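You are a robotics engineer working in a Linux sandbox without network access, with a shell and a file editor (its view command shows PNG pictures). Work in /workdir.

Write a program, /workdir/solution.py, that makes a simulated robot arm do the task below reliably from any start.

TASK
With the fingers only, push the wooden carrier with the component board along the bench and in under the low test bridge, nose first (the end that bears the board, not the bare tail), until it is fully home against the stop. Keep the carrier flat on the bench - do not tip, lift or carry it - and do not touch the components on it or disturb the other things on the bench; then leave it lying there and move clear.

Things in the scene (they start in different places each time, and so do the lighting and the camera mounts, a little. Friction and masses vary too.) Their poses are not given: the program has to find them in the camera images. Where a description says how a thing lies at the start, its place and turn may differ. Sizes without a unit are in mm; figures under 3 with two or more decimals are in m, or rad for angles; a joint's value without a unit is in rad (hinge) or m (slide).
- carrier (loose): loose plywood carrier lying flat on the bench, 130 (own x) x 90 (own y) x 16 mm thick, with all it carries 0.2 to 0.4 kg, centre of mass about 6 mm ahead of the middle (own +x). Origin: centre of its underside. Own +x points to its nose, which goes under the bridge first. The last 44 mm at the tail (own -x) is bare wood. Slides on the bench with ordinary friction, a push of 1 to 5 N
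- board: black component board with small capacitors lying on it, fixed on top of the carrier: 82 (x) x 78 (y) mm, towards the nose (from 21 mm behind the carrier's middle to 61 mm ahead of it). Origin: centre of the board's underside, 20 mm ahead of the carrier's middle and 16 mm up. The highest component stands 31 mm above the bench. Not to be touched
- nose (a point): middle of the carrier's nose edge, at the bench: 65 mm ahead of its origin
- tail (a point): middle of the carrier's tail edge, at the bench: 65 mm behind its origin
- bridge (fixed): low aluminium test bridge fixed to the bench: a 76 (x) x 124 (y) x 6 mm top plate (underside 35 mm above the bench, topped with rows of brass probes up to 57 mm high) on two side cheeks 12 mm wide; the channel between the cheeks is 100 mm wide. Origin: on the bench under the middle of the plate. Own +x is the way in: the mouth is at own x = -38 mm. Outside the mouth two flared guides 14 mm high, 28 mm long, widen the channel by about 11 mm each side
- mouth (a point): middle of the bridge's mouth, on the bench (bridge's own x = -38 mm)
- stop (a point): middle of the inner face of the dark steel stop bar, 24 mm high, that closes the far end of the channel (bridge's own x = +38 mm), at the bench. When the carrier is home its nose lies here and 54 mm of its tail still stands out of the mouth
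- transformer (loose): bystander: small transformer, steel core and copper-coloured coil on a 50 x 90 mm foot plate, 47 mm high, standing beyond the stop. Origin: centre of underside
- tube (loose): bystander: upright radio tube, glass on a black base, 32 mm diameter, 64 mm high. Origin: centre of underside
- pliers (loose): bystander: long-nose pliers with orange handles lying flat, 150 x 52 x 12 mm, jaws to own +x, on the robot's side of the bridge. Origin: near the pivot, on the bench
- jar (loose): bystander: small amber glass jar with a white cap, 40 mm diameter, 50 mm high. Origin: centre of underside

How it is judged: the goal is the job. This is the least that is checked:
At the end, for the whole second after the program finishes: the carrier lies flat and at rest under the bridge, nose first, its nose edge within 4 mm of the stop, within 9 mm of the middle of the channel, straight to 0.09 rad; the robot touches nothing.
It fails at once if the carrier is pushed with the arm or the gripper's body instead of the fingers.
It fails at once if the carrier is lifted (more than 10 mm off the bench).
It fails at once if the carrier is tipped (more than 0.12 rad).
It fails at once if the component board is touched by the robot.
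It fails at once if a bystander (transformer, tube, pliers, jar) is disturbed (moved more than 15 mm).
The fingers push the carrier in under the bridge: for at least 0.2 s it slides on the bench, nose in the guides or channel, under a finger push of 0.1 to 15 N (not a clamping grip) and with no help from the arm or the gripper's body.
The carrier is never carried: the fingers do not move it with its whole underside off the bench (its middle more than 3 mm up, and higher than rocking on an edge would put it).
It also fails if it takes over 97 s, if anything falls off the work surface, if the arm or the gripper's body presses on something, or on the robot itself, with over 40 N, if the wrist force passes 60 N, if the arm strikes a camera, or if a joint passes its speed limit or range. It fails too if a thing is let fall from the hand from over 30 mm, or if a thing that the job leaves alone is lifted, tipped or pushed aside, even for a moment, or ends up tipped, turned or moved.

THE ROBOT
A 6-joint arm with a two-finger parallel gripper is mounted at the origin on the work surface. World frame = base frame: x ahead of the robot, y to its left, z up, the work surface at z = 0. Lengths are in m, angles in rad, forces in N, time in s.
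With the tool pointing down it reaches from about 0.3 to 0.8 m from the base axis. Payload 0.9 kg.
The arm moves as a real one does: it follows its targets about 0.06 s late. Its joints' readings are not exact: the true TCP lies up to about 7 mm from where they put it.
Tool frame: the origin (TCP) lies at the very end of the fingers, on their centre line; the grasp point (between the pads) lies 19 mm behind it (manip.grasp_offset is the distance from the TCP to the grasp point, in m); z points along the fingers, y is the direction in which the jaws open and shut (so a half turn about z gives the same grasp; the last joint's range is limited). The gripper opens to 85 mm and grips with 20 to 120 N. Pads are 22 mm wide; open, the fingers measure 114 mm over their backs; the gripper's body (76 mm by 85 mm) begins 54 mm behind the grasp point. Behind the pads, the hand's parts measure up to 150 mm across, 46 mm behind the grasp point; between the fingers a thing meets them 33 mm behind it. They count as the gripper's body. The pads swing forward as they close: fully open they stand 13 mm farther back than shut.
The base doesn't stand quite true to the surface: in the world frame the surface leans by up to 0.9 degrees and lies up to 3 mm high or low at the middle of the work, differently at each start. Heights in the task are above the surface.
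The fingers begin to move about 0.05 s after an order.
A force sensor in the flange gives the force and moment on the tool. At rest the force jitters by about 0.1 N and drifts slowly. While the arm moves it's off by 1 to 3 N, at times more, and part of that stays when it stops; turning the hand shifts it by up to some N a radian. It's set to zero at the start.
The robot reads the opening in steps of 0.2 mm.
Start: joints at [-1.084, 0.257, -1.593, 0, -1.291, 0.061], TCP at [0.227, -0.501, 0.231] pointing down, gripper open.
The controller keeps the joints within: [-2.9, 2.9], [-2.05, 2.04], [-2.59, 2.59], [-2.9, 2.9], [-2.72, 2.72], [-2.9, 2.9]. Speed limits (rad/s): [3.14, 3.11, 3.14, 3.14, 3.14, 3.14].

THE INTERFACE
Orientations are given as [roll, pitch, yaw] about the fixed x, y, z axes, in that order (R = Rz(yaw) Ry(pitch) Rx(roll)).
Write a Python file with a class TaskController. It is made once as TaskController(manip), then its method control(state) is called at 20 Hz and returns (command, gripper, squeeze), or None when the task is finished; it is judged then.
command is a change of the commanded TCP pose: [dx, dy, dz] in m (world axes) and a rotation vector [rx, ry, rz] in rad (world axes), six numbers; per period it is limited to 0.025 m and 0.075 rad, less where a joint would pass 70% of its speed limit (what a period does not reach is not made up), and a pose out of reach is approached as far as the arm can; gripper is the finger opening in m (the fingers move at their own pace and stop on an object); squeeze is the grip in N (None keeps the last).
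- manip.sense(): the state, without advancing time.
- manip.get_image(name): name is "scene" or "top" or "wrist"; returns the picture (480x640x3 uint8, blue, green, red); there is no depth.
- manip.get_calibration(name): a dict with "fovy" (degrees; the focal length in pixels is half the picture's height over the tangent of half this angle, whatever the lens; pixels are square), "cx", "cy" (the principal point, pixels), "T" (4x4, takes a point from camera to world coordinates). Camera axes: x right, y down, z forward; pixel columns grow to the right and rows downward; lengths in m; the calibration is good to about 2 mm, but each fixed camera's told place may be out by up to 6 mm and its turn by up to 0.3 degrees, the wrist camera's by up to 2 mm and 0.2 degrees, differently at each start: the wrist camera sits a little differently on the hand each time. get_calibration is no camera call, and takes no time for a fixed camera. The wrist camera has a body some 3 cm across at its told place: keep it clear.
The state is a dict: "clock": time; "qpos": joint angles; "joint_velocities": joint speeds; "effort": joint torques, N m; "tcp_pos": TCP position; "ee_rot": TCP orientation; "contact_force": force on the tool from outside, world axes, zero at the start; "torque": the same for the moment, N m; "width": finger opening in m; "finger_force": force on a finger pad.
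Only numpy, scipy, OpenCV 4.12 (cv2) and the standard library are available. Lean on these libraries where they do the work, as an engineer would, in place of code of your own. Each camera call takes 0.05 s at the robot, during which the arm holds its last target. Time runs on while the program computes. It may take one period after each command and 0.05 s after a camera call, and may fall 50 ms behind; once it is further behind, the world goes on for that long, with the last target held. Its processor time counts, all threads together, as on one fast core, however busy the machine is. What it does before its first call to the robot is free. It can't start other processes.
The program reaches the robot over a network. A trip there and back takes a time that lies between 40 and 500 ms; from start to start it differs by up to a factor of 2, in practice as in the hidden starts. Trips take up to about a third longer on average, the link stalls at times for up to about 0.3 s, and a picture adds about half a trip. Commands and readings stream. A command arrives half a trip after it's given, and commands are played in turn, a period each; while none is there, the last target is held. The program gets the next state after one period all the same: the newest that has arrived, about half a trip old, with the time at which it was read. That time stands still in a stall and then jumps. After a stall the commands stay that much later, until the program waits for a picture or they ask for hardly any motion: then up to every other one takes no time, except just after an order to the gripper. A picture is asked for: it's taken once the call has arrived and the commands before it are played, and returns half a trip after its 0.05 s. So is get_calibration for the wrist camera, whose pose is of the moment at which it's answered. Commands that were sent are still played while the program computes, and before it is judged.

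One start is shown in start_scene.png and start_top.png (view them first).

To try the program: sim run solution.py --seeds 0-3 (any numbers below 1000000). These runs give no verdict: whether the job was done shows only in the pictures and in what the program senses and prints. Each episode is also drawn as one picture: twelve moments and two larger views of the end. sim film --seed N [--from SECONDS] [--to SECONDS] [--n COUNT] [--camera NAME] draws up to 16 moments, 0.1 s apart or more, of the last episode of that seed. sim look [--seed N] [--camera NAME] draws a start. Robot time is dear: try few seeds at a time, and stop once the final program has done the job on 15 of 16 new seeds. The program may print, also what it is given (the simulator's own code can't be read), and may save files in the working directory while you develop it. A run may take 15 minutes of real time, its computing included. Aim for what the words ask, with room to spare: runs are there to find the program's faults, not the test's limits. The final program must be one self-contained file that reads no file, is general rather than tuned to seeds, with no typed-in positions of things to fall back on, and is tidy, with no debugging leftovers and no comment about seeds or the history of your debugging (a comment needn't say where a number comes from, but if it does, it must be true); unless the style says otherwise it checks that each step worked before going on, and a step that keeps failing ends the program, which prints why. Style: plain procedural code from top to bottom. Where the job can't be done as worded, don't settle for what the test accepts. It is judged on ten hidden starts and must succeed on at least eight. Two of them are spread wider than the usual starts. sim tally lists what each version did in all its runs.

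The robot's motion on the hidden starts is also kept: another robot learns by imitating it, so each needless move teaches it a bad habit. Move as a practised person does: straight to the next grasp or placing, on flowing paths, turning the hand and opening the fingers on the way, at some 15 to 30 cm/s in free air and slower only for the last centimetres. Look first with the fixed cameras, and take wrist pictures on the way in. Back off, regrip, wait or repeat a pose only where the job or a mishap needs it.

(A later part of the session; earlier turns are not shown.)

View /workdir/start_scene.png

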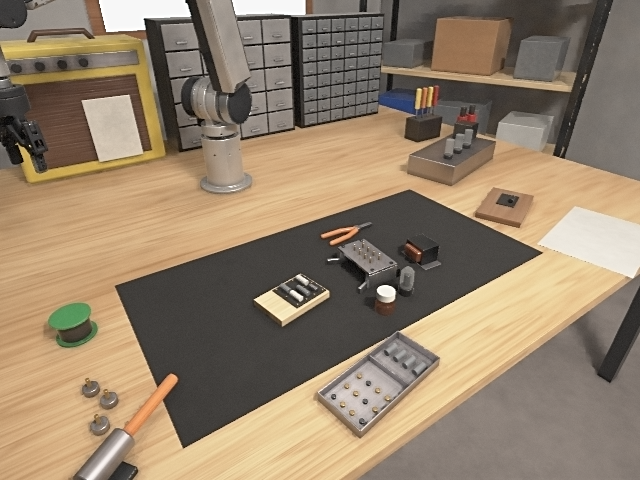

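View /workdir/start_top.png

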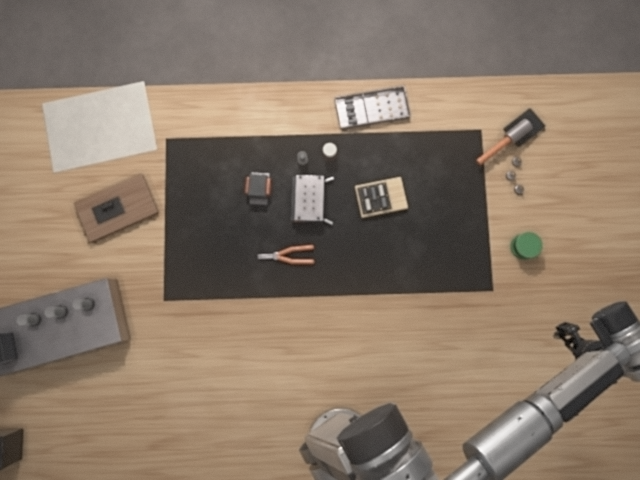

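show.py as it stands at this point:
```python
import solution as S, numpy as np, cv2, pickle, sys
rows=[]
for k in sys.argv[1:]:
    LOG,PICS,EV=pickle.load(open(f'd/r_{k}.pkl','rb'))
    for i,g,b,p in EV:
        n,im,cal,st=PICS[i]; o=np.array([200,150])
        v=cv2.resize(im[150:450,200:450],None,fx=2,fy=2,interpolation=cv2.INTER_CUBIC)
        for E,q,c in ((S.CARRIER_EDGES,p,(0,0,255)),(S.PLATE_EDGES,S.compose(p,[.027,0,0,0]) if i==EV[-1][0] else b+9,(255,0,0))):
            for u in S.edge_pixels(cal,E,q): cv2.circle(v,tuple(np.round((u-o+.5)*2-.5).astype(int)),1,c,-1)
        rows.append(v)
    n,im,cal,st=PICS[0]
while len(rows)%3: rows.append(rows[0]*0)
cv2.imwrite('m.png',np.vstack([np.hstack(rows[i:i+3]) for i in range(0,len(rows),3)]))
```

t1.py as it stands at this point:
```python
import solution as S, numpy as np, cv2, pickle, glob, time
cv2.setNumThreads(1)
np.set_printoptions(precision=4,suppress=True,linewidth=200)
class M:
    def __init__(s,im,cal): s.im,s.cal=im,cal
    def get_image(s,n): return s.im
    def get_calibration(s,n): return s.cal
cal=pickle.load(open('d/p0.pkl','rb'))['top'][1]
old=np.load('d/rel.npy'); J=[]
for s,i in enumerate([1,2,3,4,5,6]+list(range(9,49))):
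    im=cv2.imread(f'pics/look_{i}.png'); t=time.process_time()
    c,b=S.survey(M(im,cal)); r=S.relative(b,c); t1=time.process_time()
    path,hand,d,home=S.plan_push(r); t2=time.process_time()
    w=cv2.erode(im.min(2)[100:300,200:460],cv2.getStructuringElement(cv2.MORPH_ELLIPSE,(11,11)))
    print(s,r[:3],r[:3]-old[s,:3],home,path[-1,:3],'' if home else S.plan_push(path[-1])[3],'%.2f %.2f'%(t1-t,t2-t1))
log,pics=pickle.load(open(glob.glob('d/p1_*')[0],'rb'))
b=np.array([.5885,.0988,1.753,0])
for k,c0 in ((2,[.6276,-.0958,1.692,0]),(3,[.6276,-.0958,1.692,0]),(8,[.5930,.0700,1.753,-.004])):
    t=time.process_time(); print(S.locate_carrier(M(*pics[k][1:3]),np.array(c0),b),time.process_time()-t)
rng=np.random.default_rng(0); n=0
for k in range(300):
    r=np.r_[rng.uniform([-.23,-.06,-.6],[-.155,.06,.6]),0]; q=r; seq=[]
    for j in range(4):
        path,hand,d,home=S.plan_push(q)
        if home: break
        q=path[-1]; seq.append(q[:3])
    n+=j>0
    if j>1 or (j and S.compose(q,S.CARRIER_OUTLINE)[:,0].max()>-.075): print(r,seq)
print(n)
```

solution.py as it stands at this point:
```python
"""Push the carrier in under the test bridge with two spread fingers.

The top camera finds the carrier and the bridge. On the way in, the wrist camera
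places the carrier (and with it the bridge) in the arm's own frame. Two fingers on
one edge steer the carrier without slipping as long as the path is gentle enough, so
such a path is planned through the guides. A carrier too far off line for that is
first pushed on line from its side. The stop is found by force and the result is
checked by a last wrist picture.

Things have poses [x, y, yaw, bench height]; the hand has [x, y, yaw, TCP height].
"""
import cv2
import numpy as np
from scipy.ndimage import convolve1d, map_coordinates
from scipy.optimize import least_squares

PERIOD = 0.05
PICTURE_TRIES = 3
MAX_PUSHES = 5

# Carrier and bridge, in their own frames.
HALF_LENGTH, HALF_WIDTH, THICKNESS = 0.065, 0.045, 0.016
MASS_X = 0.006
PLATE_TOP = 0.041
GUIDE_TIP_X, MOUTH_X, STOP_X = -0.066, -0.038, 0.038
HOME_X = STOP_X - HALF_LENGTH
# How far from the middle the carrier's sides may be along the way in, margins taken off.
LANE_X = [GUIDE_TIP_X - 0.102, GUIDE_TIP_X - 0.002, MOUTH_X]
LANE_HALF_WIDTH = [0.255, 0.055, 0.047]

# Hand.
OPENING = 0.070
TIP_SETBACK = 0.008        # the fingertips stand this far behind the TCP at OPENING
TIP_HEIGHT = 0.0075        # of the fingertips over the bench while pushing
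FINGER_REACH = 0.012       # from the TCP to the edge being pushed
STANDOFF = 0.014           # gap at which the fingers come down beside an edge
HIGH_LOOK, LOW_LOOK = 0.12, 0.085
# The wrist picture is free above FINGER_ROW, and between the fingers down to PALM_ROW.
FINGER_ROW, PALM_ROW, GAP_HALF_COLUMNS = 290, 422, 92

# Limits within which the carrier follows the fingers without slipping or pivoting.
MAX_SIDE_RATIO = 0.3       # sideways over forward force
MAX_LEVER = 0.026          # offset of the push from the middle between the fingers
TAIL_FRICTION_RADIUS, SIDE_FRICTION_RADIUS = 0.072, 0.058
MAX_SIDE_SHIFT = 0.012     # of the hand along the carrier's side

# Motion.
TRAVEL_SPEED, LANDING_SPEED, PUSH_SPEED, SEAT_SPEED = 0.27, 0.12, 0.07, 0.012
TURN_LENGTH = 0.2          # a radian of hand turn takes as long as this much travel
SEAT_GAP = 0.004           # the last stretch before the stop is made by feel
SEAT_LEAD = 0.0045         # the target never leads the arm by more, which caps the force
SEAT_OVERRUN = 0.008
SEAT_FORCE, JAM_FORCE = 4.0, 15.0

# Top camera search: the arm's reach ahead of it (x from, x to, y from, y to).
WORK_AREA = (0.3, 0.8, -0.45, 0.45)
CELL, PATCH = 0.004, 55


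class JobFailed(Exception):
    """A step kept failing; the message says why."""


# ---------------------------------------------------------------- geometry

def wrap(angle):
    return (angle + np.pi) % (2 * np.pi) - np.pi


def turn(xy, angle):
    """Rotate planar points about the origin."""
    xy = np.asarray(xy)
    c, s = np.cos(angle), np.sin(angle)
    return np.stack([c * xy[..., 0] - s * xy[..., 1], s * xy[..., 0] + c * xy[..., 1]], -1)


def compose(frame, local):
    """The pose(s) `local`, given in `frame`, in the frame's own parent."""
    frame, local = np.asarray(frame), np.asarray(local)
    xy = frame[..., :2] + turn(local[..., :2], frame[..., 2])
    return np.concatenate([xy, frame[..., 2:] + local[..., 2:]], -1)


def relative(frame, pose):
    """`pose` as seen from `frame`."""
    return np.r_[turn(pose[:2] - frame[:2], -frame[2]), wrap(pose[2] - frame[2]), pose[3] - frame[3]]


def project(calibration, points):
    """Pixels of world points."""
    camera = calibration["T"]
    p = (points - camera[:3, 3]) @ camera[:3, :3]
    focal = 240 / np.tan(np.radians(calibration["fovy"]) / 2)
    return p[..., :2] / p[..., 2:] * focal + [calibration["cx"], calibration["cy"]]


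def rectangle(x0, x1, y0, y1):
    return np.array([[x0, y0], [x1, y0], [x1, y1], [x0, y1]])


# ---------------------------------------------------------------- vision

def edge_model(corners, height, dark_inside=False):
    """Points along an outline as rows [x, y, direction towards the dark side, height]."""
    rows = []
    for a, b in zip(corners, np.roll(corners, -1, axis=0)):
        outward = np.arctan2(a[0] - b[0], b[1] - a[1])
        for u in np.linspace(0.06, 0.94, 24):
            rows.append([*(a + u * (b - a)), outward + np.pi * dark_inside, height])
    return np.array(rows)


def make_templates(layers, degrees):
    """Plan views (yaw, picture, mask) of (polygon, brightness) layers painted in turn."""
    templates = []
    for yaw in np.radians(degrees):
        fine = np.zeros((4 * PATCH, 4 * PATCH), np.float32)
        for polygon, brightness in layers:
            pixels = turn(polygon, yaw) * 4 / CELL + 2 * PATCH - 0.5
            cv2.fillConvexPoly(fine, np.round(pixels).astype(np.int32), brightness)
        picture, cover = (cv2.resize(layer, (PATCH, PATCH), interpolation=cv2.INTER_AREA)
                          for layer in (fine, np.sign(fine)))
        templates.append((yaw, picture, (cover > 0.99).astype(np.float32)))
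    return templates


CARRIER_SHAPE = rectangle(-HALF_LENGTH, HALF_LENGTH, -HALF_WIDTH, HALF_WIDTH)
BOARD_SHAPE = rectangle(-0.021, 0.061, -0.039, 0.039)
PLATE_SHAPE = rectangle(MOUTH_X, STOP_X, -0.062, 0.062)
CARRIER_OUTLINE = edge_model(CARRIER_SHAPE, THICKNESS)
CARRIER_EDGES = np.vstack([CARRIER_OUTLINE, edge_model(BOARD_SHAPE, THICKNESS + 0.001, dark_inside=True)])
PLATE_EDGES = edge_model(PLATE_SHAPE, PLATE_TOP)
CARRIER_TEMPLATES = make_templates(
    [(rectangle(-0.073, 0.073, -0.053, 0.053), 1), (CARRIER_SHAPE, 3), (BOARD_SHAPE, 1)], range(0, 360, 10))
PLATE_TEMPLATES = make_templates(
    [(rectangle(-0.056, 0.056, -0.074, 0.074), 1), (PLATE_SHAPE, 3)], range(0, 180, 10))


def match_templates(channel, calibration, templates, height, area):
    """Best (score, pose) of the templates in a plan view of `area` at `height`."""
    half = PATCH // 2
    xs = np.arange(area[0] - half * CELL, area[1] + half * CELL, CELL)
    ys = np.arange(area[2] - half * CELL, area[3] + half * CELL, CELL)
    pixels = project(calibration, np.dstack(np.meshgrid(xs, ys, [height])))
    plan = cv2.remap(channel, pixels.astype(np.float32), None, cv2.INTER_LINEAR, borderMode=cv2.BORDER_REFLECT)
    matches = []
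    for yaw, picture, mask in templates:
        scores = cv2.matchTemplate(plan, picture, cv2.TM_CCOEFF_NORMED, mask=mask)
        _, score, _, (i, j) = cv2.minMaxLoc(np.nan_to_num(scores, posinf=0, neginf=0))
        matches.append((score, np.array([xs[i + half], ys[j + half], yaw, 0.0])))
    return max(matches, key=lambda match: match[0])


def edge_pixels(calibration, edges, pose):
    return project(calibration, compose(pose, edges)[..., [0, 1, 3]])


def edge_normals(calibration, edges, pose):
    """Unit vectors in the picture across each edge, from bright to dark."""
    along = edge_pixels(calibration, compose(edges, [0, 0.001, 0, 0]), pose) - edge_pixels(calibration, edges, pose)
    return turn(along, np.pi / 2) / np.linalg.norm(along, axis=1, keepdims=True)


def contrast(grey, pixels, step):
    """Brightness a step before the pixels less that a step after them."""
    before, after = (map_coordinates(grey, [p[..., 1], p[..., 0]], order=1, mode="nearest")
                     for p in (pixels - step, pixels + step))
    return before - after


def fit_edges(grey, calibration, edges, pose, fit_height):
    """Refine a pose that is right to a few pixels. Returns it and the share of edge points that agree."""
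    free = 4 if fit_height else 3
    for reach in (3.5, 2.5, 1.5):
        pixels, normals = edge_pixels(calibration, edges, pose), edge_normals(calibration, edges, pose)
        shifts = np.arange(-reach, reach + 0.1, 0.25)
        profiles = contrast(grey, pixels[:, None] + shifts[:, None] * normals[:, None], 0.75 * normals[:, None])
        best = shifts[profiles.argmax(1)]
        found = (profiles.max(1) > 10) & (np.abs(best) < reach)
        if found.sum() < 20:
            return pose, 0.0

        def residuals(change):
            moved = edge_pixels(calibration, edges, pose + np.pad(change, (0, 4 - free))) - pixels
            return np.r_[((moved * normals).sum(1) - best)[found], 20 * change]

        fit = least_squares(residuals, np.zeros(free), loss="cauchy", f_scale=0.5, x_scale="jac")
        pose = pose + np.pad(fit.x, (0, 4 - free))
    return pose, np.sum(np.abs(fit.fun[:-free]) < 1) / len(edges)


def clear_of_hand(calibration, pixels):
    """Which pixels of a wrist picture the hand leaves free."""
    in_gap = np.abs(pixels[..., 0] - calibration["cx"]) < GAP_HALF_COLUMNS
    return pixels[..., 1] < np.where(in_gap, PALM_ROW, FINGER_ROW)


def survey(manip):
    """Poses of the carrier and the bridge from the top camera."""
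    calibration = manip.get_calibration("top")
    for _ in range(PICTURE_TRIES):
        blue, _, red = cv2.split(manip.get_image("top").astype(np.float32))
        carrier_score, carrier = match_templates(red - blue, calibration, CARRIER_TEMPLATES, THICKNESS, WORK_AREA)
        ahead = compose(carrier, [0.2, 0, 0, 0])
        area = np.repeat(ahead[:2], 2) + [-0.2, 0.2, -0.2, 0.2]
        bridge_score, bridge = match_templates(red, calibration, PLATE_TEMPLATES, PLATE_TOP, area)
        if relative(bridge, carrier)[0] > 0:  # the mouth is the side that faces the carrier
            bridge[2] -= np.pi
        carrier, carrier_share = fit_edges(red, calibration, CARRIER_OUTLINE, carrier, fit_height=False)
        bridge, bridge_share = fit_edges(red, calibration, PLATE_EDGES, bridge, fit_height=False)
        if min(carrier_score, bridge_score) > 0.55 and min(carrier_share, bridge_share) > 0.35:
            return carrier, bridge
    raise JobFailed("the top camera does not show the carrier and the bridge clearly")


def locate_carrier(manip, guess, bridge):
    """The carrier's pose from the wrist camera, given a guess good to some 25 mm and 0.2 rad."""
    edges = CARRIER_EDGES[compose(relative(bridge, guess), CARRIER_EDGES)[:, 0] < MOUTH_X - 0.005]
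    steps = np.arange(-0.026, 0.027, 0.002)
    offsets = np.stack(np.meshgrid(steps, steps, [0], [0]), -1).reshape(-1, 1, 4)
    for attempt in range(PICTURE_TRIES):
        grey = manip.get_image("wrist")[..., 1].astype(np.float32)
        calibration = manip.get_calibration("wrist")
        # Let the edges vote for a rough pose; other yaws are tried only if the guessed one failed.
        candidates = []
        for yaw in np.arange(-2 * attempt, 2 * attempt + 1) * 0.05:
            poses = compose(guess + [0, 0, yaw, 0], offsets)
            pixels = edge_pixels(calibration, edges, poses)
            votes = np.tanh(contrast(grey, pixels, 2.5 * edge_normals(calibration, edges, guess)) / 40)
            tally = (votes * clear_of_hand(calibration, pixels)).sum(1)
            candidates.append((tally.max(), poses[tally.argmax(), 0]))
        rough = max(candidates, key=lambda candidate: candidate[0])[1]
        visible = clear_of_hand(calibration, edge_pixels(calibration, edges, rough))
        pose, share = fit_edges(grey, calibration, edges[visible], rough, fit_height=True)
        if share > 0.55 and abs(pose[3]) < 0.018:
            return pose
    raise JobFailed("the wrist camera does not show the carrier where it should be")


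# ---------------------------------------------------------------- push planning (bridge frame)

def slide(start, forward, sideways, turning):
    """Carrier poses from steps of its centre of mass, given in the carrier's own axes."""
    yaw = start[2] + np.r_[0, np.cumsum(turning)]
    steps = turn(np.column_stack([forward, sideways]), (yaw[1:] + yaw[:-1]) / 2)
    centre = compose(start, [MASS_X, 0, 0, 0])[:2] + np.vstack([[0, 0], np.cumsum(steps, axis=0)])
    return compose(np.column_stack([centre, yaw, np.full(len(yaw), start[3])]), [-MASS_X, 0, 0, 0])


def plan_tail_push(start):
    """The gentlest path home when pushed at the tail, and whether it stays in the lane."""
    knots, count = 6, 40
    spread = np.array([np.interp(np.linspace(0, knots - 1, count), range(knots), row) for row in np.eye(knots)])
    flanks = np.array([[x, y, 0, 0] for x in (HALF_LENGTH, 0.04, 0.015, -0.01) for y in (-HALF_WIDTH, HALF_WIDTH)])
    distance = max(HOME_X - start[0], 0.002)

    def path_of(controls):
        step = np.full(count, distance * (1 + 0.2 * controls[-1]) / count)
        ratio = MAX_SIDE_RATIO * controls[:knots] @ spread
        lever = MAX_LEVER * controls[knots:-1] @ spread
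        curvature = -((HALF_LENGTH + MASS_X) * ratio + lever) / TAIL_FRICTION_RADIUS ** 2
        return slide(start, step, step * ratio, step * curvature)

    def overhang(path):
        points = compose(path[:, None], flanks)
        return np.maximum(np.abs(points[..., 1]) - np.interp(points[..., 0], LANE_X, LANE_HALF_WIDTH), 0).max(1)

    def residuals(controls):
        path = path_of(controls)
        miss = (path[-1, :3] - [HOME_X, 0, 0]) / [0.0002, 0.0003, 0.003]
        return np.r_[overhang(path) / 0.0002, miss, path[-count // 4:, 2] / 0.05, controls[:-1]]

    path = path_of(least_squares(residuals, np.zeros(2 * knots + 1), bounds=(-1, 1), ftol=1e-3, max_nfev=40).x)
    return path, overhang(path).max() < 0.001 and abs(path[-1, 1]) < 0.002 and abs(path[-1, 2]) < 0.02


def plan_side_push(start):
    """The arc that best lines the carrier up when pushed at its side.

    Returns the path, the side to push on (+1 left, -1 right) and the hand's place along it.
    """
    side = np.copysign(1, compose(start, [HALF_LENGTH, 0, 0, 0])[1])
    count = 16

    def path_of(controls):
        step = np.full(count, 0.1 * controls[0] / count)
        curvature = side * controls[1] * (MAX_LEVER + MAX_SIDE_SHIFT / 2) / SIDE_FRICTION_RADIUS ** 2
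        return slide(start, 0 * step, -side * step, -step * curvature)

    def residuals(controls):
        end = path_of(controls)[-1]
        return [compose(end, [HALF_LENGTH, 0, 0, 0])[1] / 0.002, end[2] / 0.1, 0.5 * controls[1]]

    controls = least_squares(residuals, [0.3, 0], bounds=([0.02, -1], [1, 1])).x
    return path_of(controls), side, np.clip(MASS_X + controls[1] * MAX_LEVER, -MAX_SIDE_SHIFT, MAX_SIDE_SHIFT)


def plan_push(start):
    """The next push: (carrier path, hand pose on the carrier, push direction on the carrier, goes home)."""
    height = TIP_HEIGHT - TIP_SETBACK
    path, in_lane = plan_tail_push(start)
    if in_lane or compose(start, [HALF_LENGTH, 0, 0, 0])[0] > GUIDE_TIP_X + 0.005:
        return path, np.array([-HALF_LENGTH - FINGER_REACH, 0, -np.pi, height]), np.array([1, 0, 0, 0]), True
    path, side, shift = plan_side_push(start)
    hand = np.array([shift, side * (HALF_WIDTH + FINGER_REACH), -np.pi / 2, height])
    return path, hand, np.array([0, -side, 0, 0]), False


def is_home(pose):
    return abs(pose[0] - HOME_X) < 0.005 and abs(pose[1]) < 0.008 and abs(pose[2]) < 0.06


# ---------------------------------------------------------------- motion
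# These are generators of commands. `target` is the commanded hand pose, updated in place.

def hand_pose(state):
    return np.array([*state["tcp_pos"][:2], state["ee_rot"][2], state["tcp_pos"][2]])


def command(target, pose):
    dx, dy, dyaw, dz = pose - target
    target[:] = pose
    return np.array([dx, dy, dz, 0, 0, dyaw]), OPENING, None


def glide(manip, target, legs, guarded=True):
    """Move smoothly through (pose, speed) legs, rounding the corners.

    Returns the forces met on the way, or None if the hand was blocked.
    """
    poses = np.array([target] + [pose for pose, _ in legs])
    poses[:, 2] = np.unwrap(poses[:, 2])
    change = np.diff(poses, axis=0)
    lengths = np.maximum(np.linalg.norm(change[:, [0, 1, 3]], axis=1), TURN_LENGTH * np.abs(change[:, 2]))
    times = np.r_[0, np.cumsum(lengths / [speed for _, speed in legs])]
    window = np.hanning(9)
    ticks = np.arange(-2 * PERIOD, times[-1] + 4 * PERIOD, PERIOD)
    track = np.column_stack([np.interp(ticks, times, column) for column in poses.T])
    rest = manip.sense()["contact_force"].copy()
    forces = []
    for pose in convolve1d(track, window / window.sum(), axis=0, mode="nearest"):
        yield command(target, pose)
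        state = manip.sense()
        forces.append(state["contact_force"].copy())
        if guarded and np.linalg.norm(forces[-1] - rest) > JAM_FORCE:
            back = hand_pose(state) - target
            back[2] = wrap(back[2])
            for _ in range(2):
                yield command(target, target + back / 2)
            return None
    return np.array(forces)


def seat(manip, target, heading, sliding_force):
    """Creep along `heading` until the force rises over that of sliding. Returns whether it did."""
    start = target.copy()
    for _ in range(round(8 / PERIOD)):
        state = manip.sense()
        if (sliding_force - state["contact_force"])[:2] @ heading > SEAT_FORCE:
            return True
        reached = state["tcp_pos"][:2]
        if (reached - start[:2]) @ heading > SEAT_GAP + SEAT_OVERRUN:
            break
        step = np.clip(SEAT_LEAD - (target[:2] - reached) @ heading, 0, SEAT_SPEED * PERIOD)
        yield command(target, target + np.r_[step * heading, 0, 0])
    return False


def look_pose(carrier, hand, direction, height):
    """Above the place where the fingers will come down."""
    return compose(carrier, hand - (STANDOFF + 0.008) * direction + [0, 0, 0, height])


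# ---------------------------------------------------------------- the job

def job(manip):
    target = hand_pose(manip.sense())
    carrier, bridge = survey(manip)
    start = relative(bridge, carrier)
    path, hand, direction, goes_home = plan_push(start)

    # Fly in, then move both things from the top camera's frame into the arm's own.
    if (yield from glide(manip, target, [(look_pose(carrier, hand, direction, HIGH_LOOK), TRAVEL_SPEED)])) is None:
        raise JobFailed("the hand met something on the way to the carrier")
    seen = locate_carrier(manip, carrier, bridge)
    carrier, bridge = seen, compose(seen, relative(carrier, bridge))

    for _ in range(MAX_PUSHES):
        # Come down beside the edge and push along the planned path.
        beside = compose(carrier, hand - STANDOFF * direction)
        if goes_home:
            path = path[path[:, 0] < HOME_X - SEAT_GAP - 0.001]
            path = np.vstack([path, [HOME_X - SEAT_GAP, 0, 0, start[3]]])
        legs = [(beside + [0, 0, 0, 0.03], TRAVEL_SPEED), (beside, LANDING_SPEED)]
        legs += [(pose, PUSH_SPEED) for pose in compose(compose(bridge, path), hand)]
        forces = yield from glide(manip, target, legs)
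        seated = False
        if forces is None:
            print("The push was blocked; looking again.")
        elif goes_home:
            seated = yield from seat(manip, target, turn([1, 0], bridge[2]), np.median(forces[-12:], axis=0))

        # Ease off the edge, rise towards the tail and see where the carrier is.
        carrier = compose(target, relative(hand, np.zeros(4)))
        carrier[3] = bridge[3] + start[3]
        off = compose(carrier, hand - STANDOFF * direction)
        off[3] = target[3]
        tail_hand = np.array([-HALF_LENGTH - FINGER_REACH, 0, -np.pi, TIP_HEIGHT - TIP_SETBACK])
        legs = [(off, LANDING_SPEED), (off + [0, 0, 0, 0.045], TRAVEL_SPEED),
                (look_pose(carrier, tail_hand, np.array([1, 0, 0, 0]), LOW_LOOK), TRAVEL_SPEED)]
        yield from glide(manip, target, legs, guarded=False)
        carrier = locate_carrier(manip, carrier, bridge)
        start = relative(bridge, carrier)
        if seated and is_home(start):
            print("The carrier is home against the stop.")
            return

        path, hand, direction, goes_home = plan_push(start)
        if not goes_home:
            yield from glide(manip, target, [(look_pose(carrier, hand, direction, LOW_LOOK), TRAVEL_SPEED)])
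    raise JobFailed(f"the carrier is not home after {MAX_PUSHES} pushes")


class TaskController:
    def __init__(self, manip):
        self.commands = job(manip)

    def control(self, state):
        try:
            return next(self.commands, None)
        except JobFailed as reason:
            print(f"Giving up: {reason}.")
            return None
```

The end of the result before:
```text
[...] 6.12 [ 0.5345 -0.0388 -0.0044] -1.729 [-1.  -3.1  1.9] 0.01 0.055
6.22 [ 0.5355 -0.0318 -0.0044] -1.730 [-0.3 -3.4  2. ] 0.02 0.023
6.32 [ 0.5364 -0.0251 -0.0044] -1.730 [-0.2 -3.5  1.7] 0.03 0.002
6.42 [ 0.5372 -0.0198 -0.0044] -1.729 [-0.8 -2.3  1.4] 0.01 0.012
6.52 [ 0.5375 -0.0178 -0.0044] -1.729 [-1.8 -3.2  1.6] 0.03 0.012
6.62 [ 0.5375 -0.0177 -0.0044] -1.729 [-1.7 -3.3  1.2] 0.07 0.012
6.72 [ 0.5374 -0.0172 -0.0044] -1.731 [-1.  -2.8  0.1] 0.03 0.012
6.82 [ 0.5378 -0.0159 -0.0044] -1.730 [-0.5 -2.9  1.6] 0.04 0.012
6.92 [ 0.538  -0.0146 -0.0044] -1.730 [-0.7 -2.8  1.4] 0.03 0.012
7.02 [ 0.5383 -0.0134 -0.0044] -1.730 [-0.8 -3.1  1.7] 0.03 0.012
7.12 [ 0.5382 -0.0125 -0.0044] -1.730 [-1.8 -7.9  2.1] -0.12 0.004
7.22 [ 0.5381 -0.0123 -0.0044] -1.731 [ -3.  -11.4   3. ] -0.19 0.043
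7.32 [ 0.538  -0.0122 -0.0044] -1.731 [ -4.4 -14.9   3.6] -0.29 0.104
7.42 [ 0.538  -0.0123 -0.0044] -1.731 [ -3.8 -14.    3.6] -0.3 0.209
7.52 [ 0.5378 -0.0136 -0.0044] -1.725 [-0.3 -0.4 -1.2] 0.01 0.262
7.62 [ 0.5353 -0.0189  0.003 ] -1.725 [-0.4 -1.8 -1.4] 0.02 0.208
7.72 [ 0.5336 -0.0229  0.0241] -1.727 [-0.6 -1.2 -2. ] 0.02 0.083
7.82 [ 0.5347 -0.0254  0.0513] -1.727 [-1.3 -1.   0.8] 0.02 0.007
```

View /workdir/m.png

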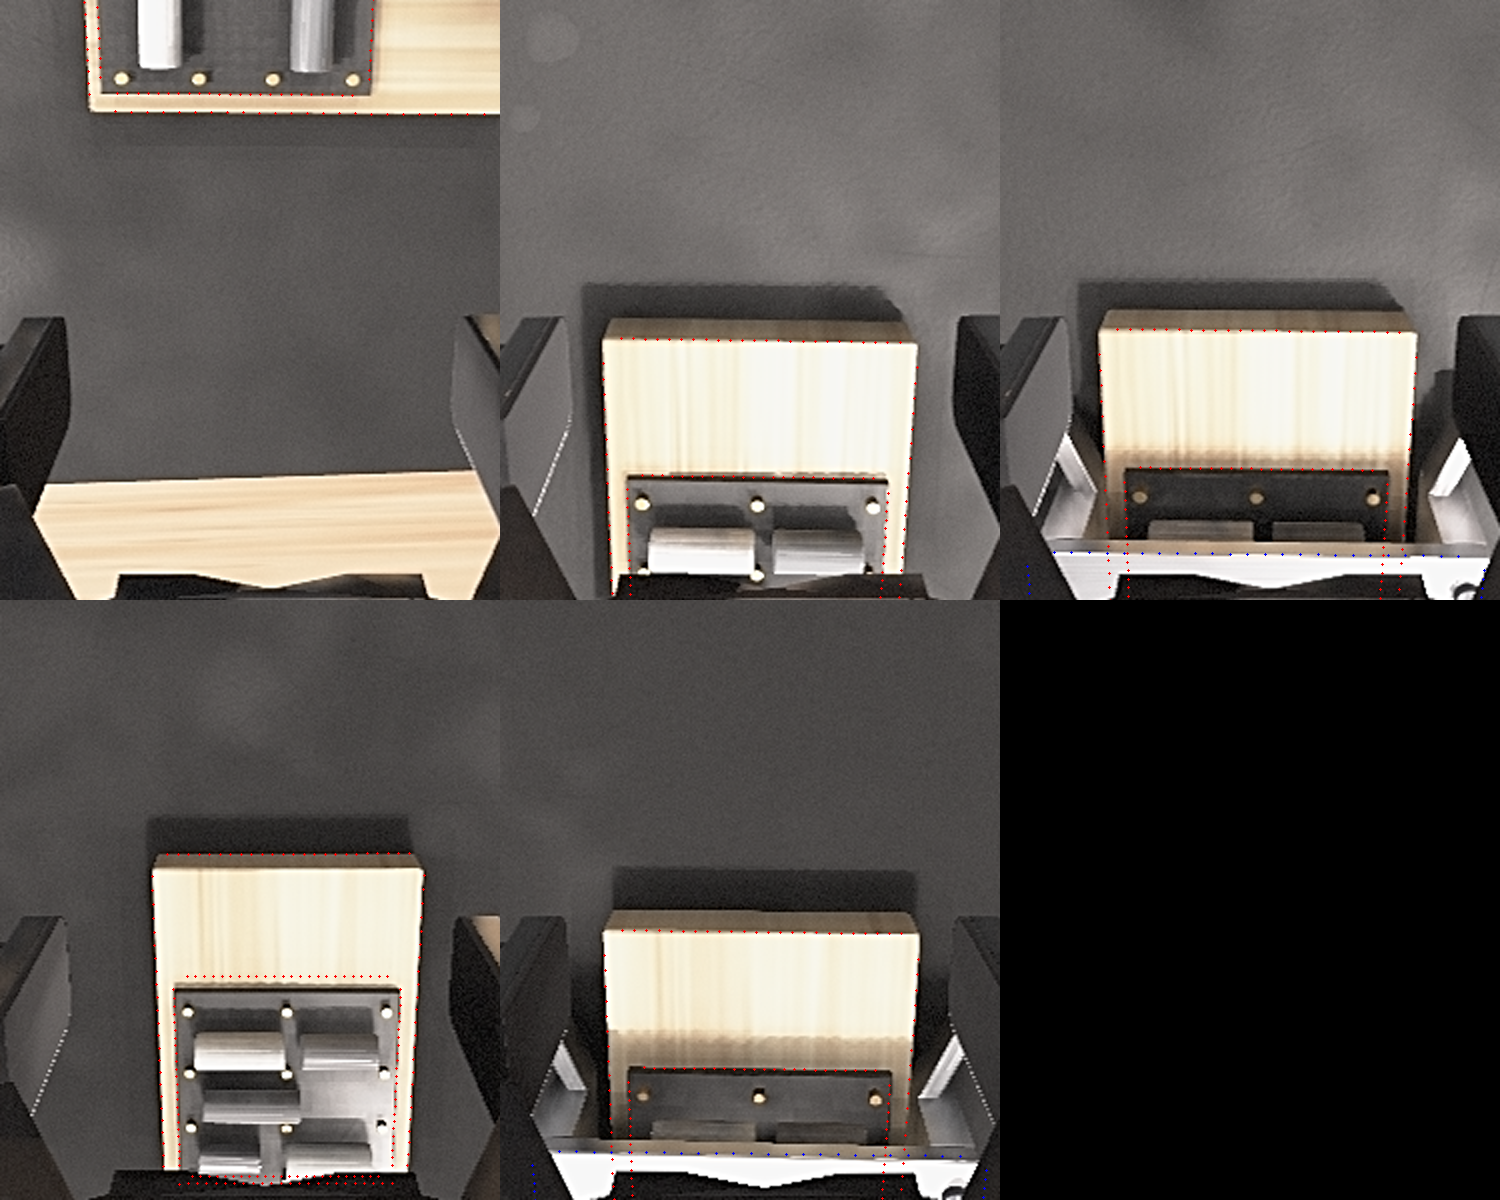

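```bash
cd /workdir; cat > t2.py <<'E'
import solution as S, numpy as np, cv2, pickle
np.set_printoptions(precision=4,suppress=True,linewidth=200)
class M:
    def __init__(s,im,cal): s.im,s.cal=im,cal
    def get_image(s,n): return s.im
    def get_calibration(s,n): return s.cal
out=[]
for k,l in (('679902',3),('327128',1)):
    LOG,PICS,EV=pickle.load(open(f'd/r_{k}.pkl','rb')); cal=PICS[0][2]
    for im in (PICS[0][1],cv2.imread(f'pics/look_{l}.png')):
        c,b=S.survey(M(im,cal)); print(c,b,S.relative(b,c))
        o=(S.project(cal,np.r_[(c[:2]+b[:2])/2,0])-[70,42]).astype(int)
        v=cv2.resize(im[o[1]:o[1]+85,o[0]:o[0]+140],None,fx=6,fy=6,interpolation=cv2.INTER_CUBIC)
        for E,q in ((S.CARRIER_EDGES,c),(S.PLATE_EDGES,b)):
            for u in S.edge_pixels(cal,E,q): cv2.circle(v,tuple(np.round((u-o+.5)*6-.5).astype(int)),1,(0,0,255),-1)
        out.append(v)
    print(EV[0][3],EV[-1][3])
cv2.imwrite('m.png',np.vstack([np.hstack(out[:2]),np.hstack(out[2:])]))
E
python3 t2.py
```

View /workdir/m.png

```text
[ 0.5246 -0.0898  1.0775  0.    ] [0.5701 0.0918 1.4078 0.    ] [-0.1865  0.0154 -0.3303  0.    ]
[ 0.5236 -0.0916  1.086   0.    ] [0.57   0.0919 1.4079 0.    ] [-0.1886  0.0161 -0.3219  0.    ]
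[ 0.5097 -0.0929  1.0815 -0.0044] [ 0.5493  0.0658 -4.8858 -0.0045]
[ 0.5662 -0.0831  1.5402  0.    ] [0.6317 0.0867 1.3793 0.    ] [-0.1791  0.032   0.1609  0.    ]
[ 0.5667 -0.0815  1.5382  0.    ] [0.6322 0.0866 1.3808 0.    ] [-0.1775  0.0325  0.1574  0.    ]
[ 0.5551 -0.0848  1.5324 -0.0025] [ 0.6162  0.0589 -4.9232  0.    ]
```

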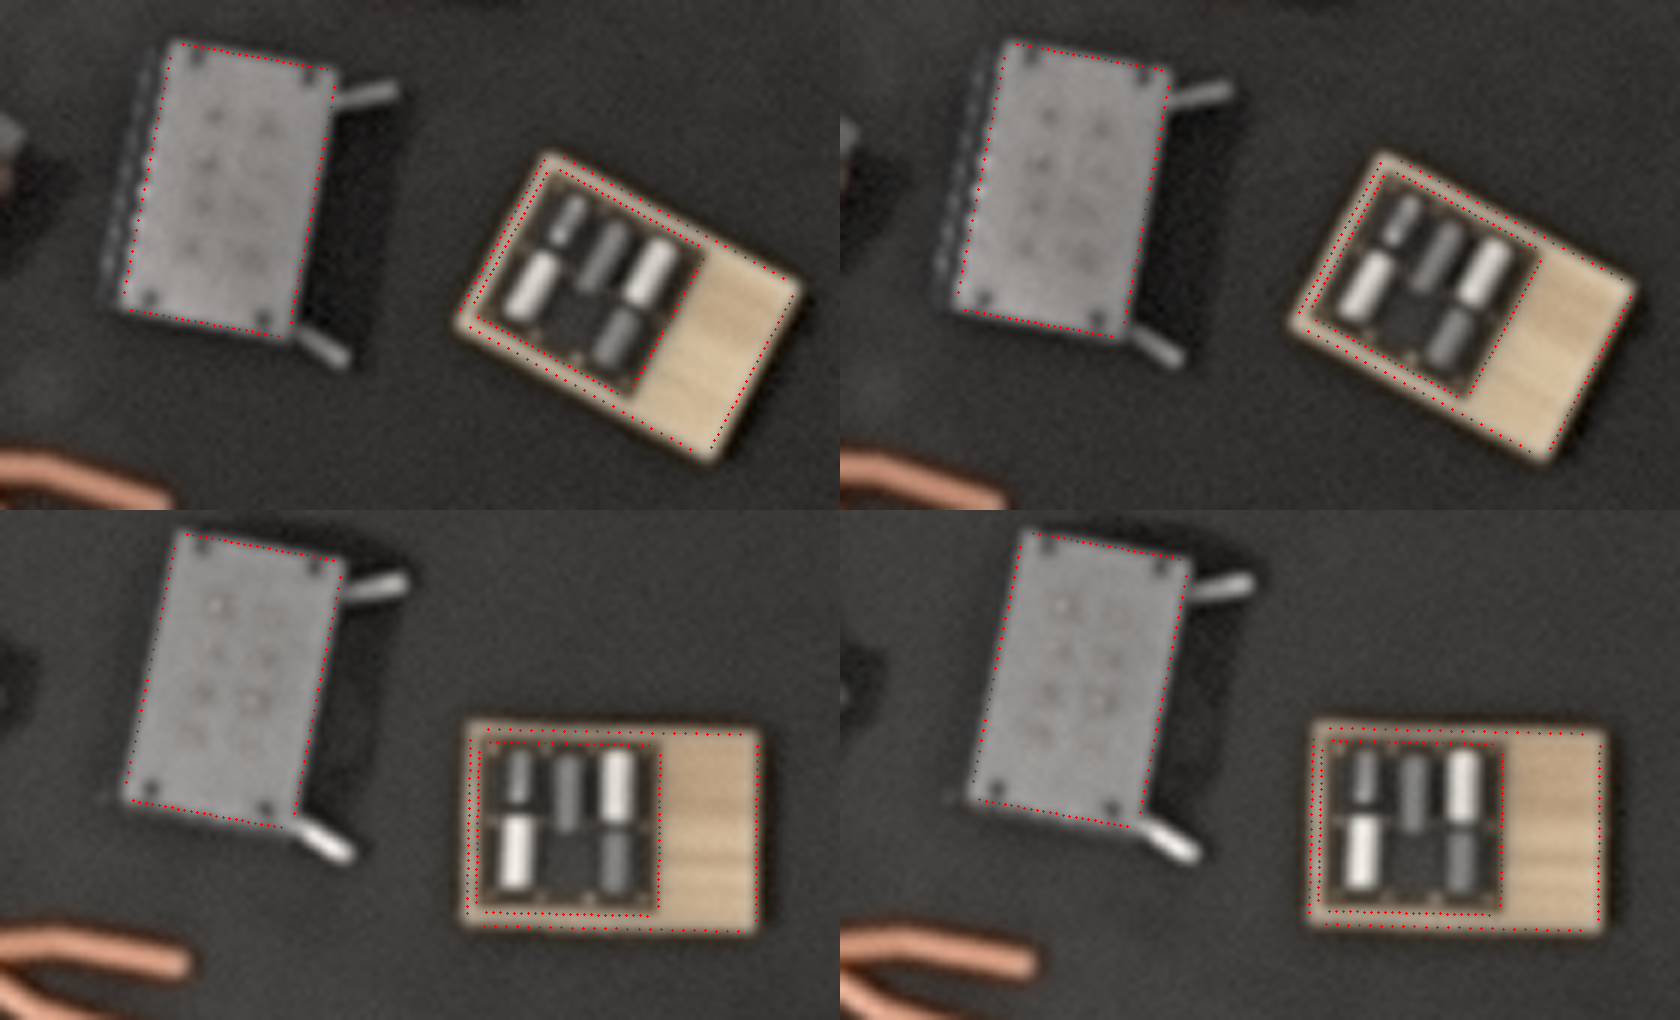

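```bash
cd /workdir; python3 - <<'E'
s=open('solution.py').read()
a=s.index('def fit_edges'); b=s.index('def clear_of_hand')
s=s[:a]+'''def fit_edges(grey, calibration, edges, pose, fit_height):
    """Refine a pose that is right to a few pixels. Returns it and the share of edge points that agree.

    Blur makes bright areas look larger, so a common shift of all edges is fitted as well.
    """
    free = np.array([1, 1, 1, fit_height])
    for reach in (3.0, 2.5, 2.0):
        pixels, normals = edge_pixels(calibration, edges, pose), edge_normals(calibration, edges, pose)
        shifts = np.arange(-reach, reach + 0.05, 0.125)
        profiles = contrast(grey, pixels[:, None] + shifts[:, None] * normals[:, None], 0.75 * normals[:, None])
        best = shifts[profiles.argmax(1)]
        found = (profiles.max(1) > 10) & (np.abs(best) < reach)

        def residuals(unknowns):
            change, swell = unknowns[:4], unknowns[4]
            moved = edge_pixels(calibration, edges, pose + free * change) - pixels
            return np.r_[((moved * normals).sum(1) + swell - best)[found], 5 * change, swell]

        fit = least_squares(residuals, np.zeros(5), loss="soft_l1", f_scale=0.5, x_scale="jac")
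        pose = pose + free * fit.x[:4]
    return pose, np.sum(np.abs(fit.fun[:-5]) < 1) / max(len(edges), 1)


'''+s[b:]
a=s.index('def locate_carrier'); b=s.index('# ---------------------------------------------------------------- push planning')
s=s[:a]+'''def vote(grey, calibration, edges, guess, step, count, yaws, heights):
    """Of the poses on a grid round `guess`, the one whose edges show best in a wrist picture."""
    steps = np.arange(-count, count + 1) * step
    poses = guess + np.stack(np.meshgrid(steps, steps, yaws, heights), -1).reshape(-1, 1, 4)
    sight = guess[[0, 1, 3]] - calibration["T"][:3, 3]
    poses[..., :2] += (poses[..., 3:] - guess[3]) * sight[:2] / sight[2]  # heights slide along the line of sight
    pixels = edge_pixels(calibration, edges, poses)
    blur = (0.5 + 1000 * step) * edge_normals(calibration, edges, guess)
    free = clear_of_hand(calibration, pixels)
    votes = np.tanh(contrast(grey, pixels, blur) / 60) * free
    return poses[np.argmax(votes.sum(1) / (free.sum(1) + 30)), 0]


def locate_carrier(manip, guess, bridge):
    """The carrier's pose from the wrist camera, given a guess good to some 25 mm and 0.2 rad."""
    edges = CARRIER_EDGES[compose(relative(bridge, guess), CARRIER_EDGES)[:, 0] < MOUTH_X - 0.005]
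    for attempt in range(PICTURE_TRIES):
        grey = manip.get_image("wrist")[..., 1].astype(np.float32)
        calibration = manip.get_calibration("wrist")
        yaws = np.arange(-2 * attempt, 2 * attempt + 1) * 0.05  # the search widens after a miss
        pose = vote(grey, calibration, edges[::2], guess, 0.002, 14, yaws, [0])
        pose = vote(grey, calibration, edges[::2], pose, 0.0007, 6, [-0.02, 0, 0.02], [-0.006, 0, 0.006])
        visible = clear_of_hand(calibration, edge_pixels(calibration, edges, pose))
        pose, share = fit_edges(grey, calibration, edges[visible], pose, fit_height=True)
        if share > 0.6 and abs(pose[3]) < 0.018:
            return pose
    raise JobFailed("the wrist camera does not show the carrier where it should be")


'''+s[b:]
s=s.replace('''CARRIER_OUTLINE = edge_model(CARRIER_SHAPE, THICKNESS)
CARRIER_EDGES = np.vstack([CARRIER_OUTLINE, edge_model(BOARD_SHAPE, THICKNESS + 0.001, dark_inside=True)])''','''CARRIER_EDGES = np.vstack([edge_model(CARRIER_SHAPE, THICKNESS),
                           edge_model(BOARD_SHAPE, THICKNESS + 0.001, dark_inside=True)])''').replace('CARRIER_OUTLINE','CARRIER_EDGES')
open('solution.py','w').write(s)
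E
cat > t3.py <<'E'
import solution as S, numpy as np, cv2, pickle, glob, time, os
np.set_printoptions(precision=4,suppress=True,linewidth=200)
class M:
    def __init__(s,im,cal): s.im,s.cal=im,cal
    def get_image(s,n): return s.im
    def get_calibration(s,n): return s.cal
F=S.fit_edges; sh=[]
def fe(*a,**k):
    r=F(*a,**k); sh.append(round(float(r[1]),2)); return r
S.fit_edges=fe
rng=np.random.default_rng(0)
for f in sorted(glob.glob('d/r_*'),key=os.path.getmtime):
    LOG,PICS,EV=pickle.load(open(f,'rb')); sh.clear()
    c,b=S.survey(M(*PICS[0][1:3])); P=[]; sp=[]; s0=list(sh)
    for i,g,bb,p in EV:
        m=M(*PICS[i][1:3]); t=time.process_time(); P.append(S.locate_carrier(m,g,bb)); t=time.process_time()-t; s0.append(sh[-1])
        Q=np.array([S.locate_carrier(m,P[-1]+rng.uniform(-1,1,4)*[.015,.015,.025,.008],bb) for _ in range(6)])
        sp.append(np.abs(Q-P[-1]).max(0)[[0,1,3]].max())
    b1=S.compose(P[0],S.relative(c,b)); b2=b+np.r_[P[0][:2]-c[:2],0,P[0][3]]
    print(f[4:10],s0,'spread',np.array(sp),'dyaw %.4f'%S.wrap(P[0][2]-c[2]),'rot',S.relative(b1,P[-1])-[S.HOME_X,0,0,0],'shift',S.relative(b2,P[-1])-[S.HOME_X,0,0,0],'%.2f'%t)
E
python3 t2.py; python3 t3.py
```

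```text
[ 0.5233 -0.0909  1.0927  0.    ] [0.5701 0.0919 1.401  0.    ] [-0.1881  0.0152 -0.3083  0.    ]
[ 0.5233 -0.0909  1.0915  0.    ] [0.5701 0.0919 1.4026 0.    ] [-0.1881  0.0155 -0.3111  0.    ]
[ 0.5097 -0.0929  1.0815 -0.0044] [ 0.5493  0.0658 -4.8858 -0.0045]
[ 0.5679 -0.0825  1.5326  0.    ] [0.6316 0.0867 1.3763 0.    ] [-0.1783  0.0298  0.1563  0.    ]
[ 0.5678 -0.0825  1.5324  0.    ] [0.6318 0.0867 1.3763 0.    ] [-0.1784  0.03    0.1561  0.    ]
[ 0.5551 -0.0848  1.5324 -0.0025] [ 0.6162  0.0589 -4.9232  0.    ]
327128 [0.99, 1.0, 0.97, 0.97, 1.0] spread [0.     0.0001 0.0007] dyaw -0.0018 rot [ 0.0017 -0.0018 -0.0141  0.0019] shift [ 0.0016 -0.0021 -0.0159  0.0019] 0.02
679902 [1.0, 1.0, 0.98, 0.98] spread [0.    0.001] dyaw -0.0104 rot [-0.003   0.0062  0.0085  0.0011] shift [-0.0031  0.0045 -0.002   0.0011] 0.02
```

```bash
cd /workdir; python3 - <<'E'
s=open('solution.py').read()
s=s.replace('''HIGH_LOOK, LOW_LOOK = 0.12, 0.085
''','''HIGH_LOOK, LOW_LOOK = 0.12, 0.085
CLEAR_HEIGHT = 0.045       # the fingertips pass over the components from here up
# The hand's pose on the carrier for a push at the tail, and the direction of that push.
TAIL_HAND = np.array([-HALF_LENGTH - FINGER_REACH, 0, -np.pi, TIP_HEIGHT - TIP_SETBACK])
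FORWARD = np.array([1, 0, 0, 0])
''')
s=s.replace("0.27, 0.12, 0.07, 0.012","0.27, 0.12, 0.07, 0.010").replace("SEAT_GAP = 0.004 ","SEAT_GAP = 0.005 ")
s=s.replace('''    height = TIP_HEIGHT - TIP_SETBACK
''','').replace("return path, np.array([-HALF_LENGTH - FINGER_REACH, 0, -np.pi, height]), np.array([1, 0, 0, 0]), True","return path, TAIL_HAND, FORWARD, True").replace("-np.pi / 2, height])","-np.pi / 2, TAIL_HAND[3]])")
a=s.index('def is_home'); b=s.index('# ---------------------------------------------------------------- motion')
s=s[:a]+'''def is_at_stop(pose):
    """Whether the carrier lies straight and so deep in the channel that only the stop can have halted it."""
    return abs(pose[0] - HOME_X) < 0.008 and abs(pose[1]) < 0.009 and abs(pose[2]) < 0.06


'''+s[b:]
a=s.index('def job'); b=s.index('class TaskController')
s=s[:a]+'''def job(manip):
    target = hand_pose(manip.sense())
    carrier, bridge = survey(manip)
    start = relative(bridge, carrier)
    path, hand, direction, goes_home = plan_push(start)

    # Fly in, then move both things from the top camera's frame into the arm's own.
    legs = [(look_pose(carrier, hand, direction, HIGH_LOOK), TRAVEL_SPEED)]
    if (yield from glide(manip, target, legs)) is None:
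        raise JobFailed("the hand met something on the way to the carrier")
    seen = locate_carrier(manip, carrier, bridge)
    carrier, bridge = seen, compose(seen, relative(carrier, bridge))

    legs = []
    for _ in range(MAX_PUSHES):
        # Come down beside the edge and push along the planned path; find the stop by feel.
        if goes_home:
            path = path[path[:, 0] < HOME_X - SEAT_GAP - 0.001]
            path = np.vstack([path, [HOME_X - SEAT_GAP, 0, 0, start[3]]])
        beside = compose(carrier, hand - STANDOFF * direction)
        legs += [(beside + [0, 0, 0, 0.03], TRAVEL_SPEED), (beside, LANDING_SPEED)]
        legs += [(pose, PUSH_SPEED) for pose in compose(compose(bridge, path), hand)]
        forces = yield from glide(manip, target, legs)
        seated = False
        if forces is None:
            print("The push was blocked; looking again.")
        elif goes_home:
            seated = yield from seat(manip, target, turn([1, 0], bridge[2]), np.median(forces[-12:], axis=0))

        # Ease off the edge, rise to above the tail and see where the carrier is.
        off = compose(compose(target, relative(hand, np.zeros(4))), hand - STANDOFF * direction)
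        expected = np.r_[compose(target, relative(hand, np.zeros(4)))[:3], carrier[3]]
        legs = [(off, LANDING_SPEED), (off + [0, 0, 0, CLEAR_HEIGHT], TRAVEL_SPEED),
                (look_pose(expected, TAIL_HAND, FORWARD, LOW_LOOK), TRAVEL_SPEED)]
        yield from glide(manip, target, legs, guarded=False)
        carrier = locate_carrier(manip, expected, bridge)
        start = relative(bridge, carrier)
        if seated and is_at_stop(start):
            print("The carrier is home against the stop.")
            return

        path, hand, direction, goes_home = plan_push(start)
        legs = [] if goes_home else [(look_pose(carrier, hand, direction, LOW_LOOK), TRAVEL_SPEED)]
    raise JobFailed(f"the carrier is not home after {MAX_PUSHES} pushes")


'''.replace('''        off = compose(compose(target, relative(hand, np.zeros(4))), hand - STANDOFF * direction)
        expected = np.r_[compose(target, relative(hand, np.zeros(4)))[:3], carrier[3]]
''','''        pushed = compose(target, relative(hand, np.zeros(4)))
        off = compose(pushed, hand - STANDOFF * direction)
        expected = np.r_[pushed[:3], carrier[3]]
''')+s[b:]
open('solution.py','w').write(s)
E
cat >> wrap_body.py <<'E'
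_job,_glide=job,glide
def glide(m,t,legs,guarded=True):
    global TGT; TGT=t
    return (yield from _glide(m,t,legs,guarded))
def job(m):
    yield from _job(m)
    p=EV[-1][3]
    yield from _glide(m,TGT,[(compose(p,[0.06,0,-np.pi,0.125]),.27)])
    m.get_image('wrist'); m.get_calibration('wrist')
E
cat solution.py wrap_body.py > dev.py
cat > jar.py <<'E'
import solution as S, numpy as np, cv2, pickle
np.set_printoptions(precision=3,suppress=True,linewidth=200)
class M:
    def __init__(s,im,cal): s.im,s.cal=im,cal
    def get_image(s,n): return s.im
    def get_calibration(s,n): return s.cal
F=S.fit_edges; sh=[]
def fe(*a,**k):
    r=F(*a,**k); sh.append(round(float(r[1]),2)); return r
S.fit_edges=fe
cal=pickle.load(open('d/p0.pkl','rb'))['top'][1]; J=[]
for s,i in enumerate([1,2,3,4,5,6]+list(range(9,49))):
    im=cv2.imread(f'pics/look_{i}.png'); c,b=S.survey(M(im,cal))
    X,Y=np.meshgrid(np.arange(-.14,.06,.002),np.arange(-.2,-.085,.002)); E=np.stack([X,Y,0*X,0*X+.05],-1).reshape(-1,4)
    uv=S.edge_pixels(cal,E,b).astype(int); g=cv2.blur(im.min(2),(13,13)); J.append(E[g[uv[:,1],uv[:,0]].argmax(),:2])
    if not S.plan_push(S.relative(b,c))[3]: print(s,S.relative(b,c),J[-1])
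J=np.array(J); print(J.min(0),J.max(0),sorted(sh)[:8])
E
python3 jar.py; sim run dev.py --seeds 12-13; sim run dev.py --seeds 31; sim run dev.py --seeds 35; sim run dev.py --seeds 29
```

```text
0 [-0.178  0.03   0.156  0.   ] [-0.066 -0.132]
4 [-0.184 -0.008 -0.237  0.   ] [-0.044 -0.116]
7 [-0.2    0.026  0.225  0.   ] [-0.06  -0.132]
9 [-0.179  0.029  0.291  0.   ] [-0.056 -0.118]
12 [-0.197 -0.019 -0.272  0.   ] [-0.048 -0.12 ]
15 [-0.186 -0.024 -0.112  0.   ] [-0.058 -0.12 ]
22 [-0.195  0.035  0.234  0.   ] [-0.056 -0.13 ]
31 [-0.179 -0.03  -0.233  0.   ] [-0.038 -0.122]
32 [-0.183  0.033  0.116  0.   ] [-0.048 -0.122]
34 [-0.189  0.019  0.282  0.   ] [-0.062 -0.128]
38 [-0.171 -0.032 -0.008  0.   ] [-0.052 -0.124]
42 [-0.208  0.034  0.201  0.   ] [-0.044 -0.13 ]
43 [-0.189 -0.019 -0.171  0.   ] [-0.052 -0.12 ]
[-0.09 -0.2 ] [-0.036 -0.116] [0.96, 0.97, 0.98, 0.98, 0.98, 0.98, 0.98, 0.99]
seed 12: ran (15.11 s, 0.47 s of it while the program computed)
  peaks (forces smoothed over 0.04 s; joint_speed as a share of its limit): {'wrist_N': 8.43, 'joint_speed': 0.38}
  printed:
    plan [-0.1987 -0.0191 -0.2721  0.    ] ('side', array([-0.1952,  0.0031, -0.0455,  0.    ]))
    3.73 seen-guess [-0.0077  0.0051 -0.0047  0.0017] in bridge [-0.2048 -0.0121 -0.2768  0.0017]
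    7.50 seen-guess [ 0.0026  0.0001 -0.0097 -0.002 ] in bridge [-0.1926  0.0031 -0.0552 -0.002 ]
    plan [-0.1926  0.0031 -0.0552 -0.002 ] home
    seat True slide [-0.9 -0.4 -0.2] dt 0.70 past nominal mm -0.2
    12.58 seen-guess [-0.009  -0.0022 -0.0072 -0.0011] in bridge [-0.034  -0.0022 -0.0072 -0.0031]
    The carrier is home against the stop.
    key 667767
seed 13: ran (11.12 s, 0.43 s of it while the program computed)
  peaks (forces smoothed over 0.04 s; joint_speed as a share of its limit): {'wrist_N': 13.37, 'joint_speed': 0.36}
  printed:
    plan [-0.2121  0.0311 -0.3448  0.    ] home
    2.90 seen-guess [-0.0054  0.0134 -0.0161 -0.0019] in bridge [-0.2127  0.0455 -0.3609 -0.0019]
    seat True slide [ 0.4 -0.   0. ] dt 0.40 past nominal mm -4.5
    8.38 seen-guess [-0.003  -0.0037 -0.0084  0.0009] in bridge [-0.0315 -0.0037 -0.0084  0.0009]
    The carrier is home against the stop.
    key 195226
seed 12 drawn, picture: /workdir/pics/film_6_12.png
seed 13 drawn, picture: /workdir/pics/film_6_13.png
2 run
seed 31: ran (15.82 s, 0.39 s of it while the program computed)
  peaks (forces smoothed over 0.04 s; joint_speed as a share of its limit): {'wrist_N': 12.2, 'joint_speed': 0.37}
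  printed:
    plan [-0.1845 -0.0328 -0.2312  0.    ] ('side', array([-0.1806,  0.0005, -0.0071,  0.    ]))
    3.44 seen-guess [-0.0063  0.0133  0.0041  0.0006] in bridge [-0.1876 -0.0184 -0.2271  0.0006]
    7.38 seen-guess [ 0.0004  0.0026 -0.0171 -0.0017] in bridge [-0.1801  0.003  -0.0241 -0.0017]
    plan [-0.1801  0.003  -0.0241 -0.0017] home
    seat True slide [ 0.1 -3.2  2.3] dt 1.30 past nominal mm 2.0
    13.10 seen-guess [-0.0047 -0.0023 -0.0119 -0.0001] in bridge [-0.0262 -0.0023 -0.0119 -0.0018]
    The carrier is home against the stop.
    key 563019
seed 31 drawn, picture: /workdir/pics/film_7_31.png
1 run
seed 35: ran (10.71 s, 0.31 s of it while the program computed)
  peaks (forces smoothed over 0.04 s; joint_speed as a share of its limit): {'wrist_N': 11.75, 'joint_speed': 0.18}
  printed:
    plan [-0.2109 -0.0353  0.2837  0.    ] home
    2.92 seen-guess [ 0.0043  0.0064 -0.0058 -0.0025] in bridge [-0.2085 -0.0279  0.2779 -0.0025]
    seat True slide [-0.1 -1.7  1.4] dt 0.40 past nominal mm -3.2
    8.14 seen-guess [-0.0005 -0.0003 -0.0102 -0.0001] in bridge [-0.0285 -0.0003 -0.0102 -0.0001]
    The carrier is home against the stop.
    key 521844
seed 35 drawn, picture: /workdir/pics/film_8_35.png
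1 run
seed 29: ran (14.17 s, 0.32 s of it while the program computed)
  peaks (forces smoothed over 0.04 s; joint_speed as a share of its limit): {'wrist_N': 12.11, 'joint_speed': 0.26}
  printed:
    plan [-0.209  -0.0346 -0.0806  0.    ] home
    3.01 seen-guess [ 0.0006  0.0048 -0.0132  0.0022] in bridge [-0.208  -0.0298 -0.0938  0.0022]
    seat True slide [ 1.2 -3.4 -1. ] dt 0.40 past nominal mm -3.7
    8.71 seen-guess [-0.0077  0.0023 -0.0066 -0.0041] in bridge [-0.0357  0.0023 -0.0066 -0.0041]
    plan [-0.0357  0.0023 -0.0066 -0.0041] home
    seat True slide [ 1.2 -2.4  0.3] dt 0.60 past nominal mm -3.8
    11.51 seen-guess [-0.0027  0.0019 -0.0072  0.0015] in bridge [-0.0305  0.0019 -0.0072 -0.0026]
    The carrier is home against the stop.
    key 192955
seed 29 drawn, picture: /workdir/pics/film_9_29.png
1 run
```

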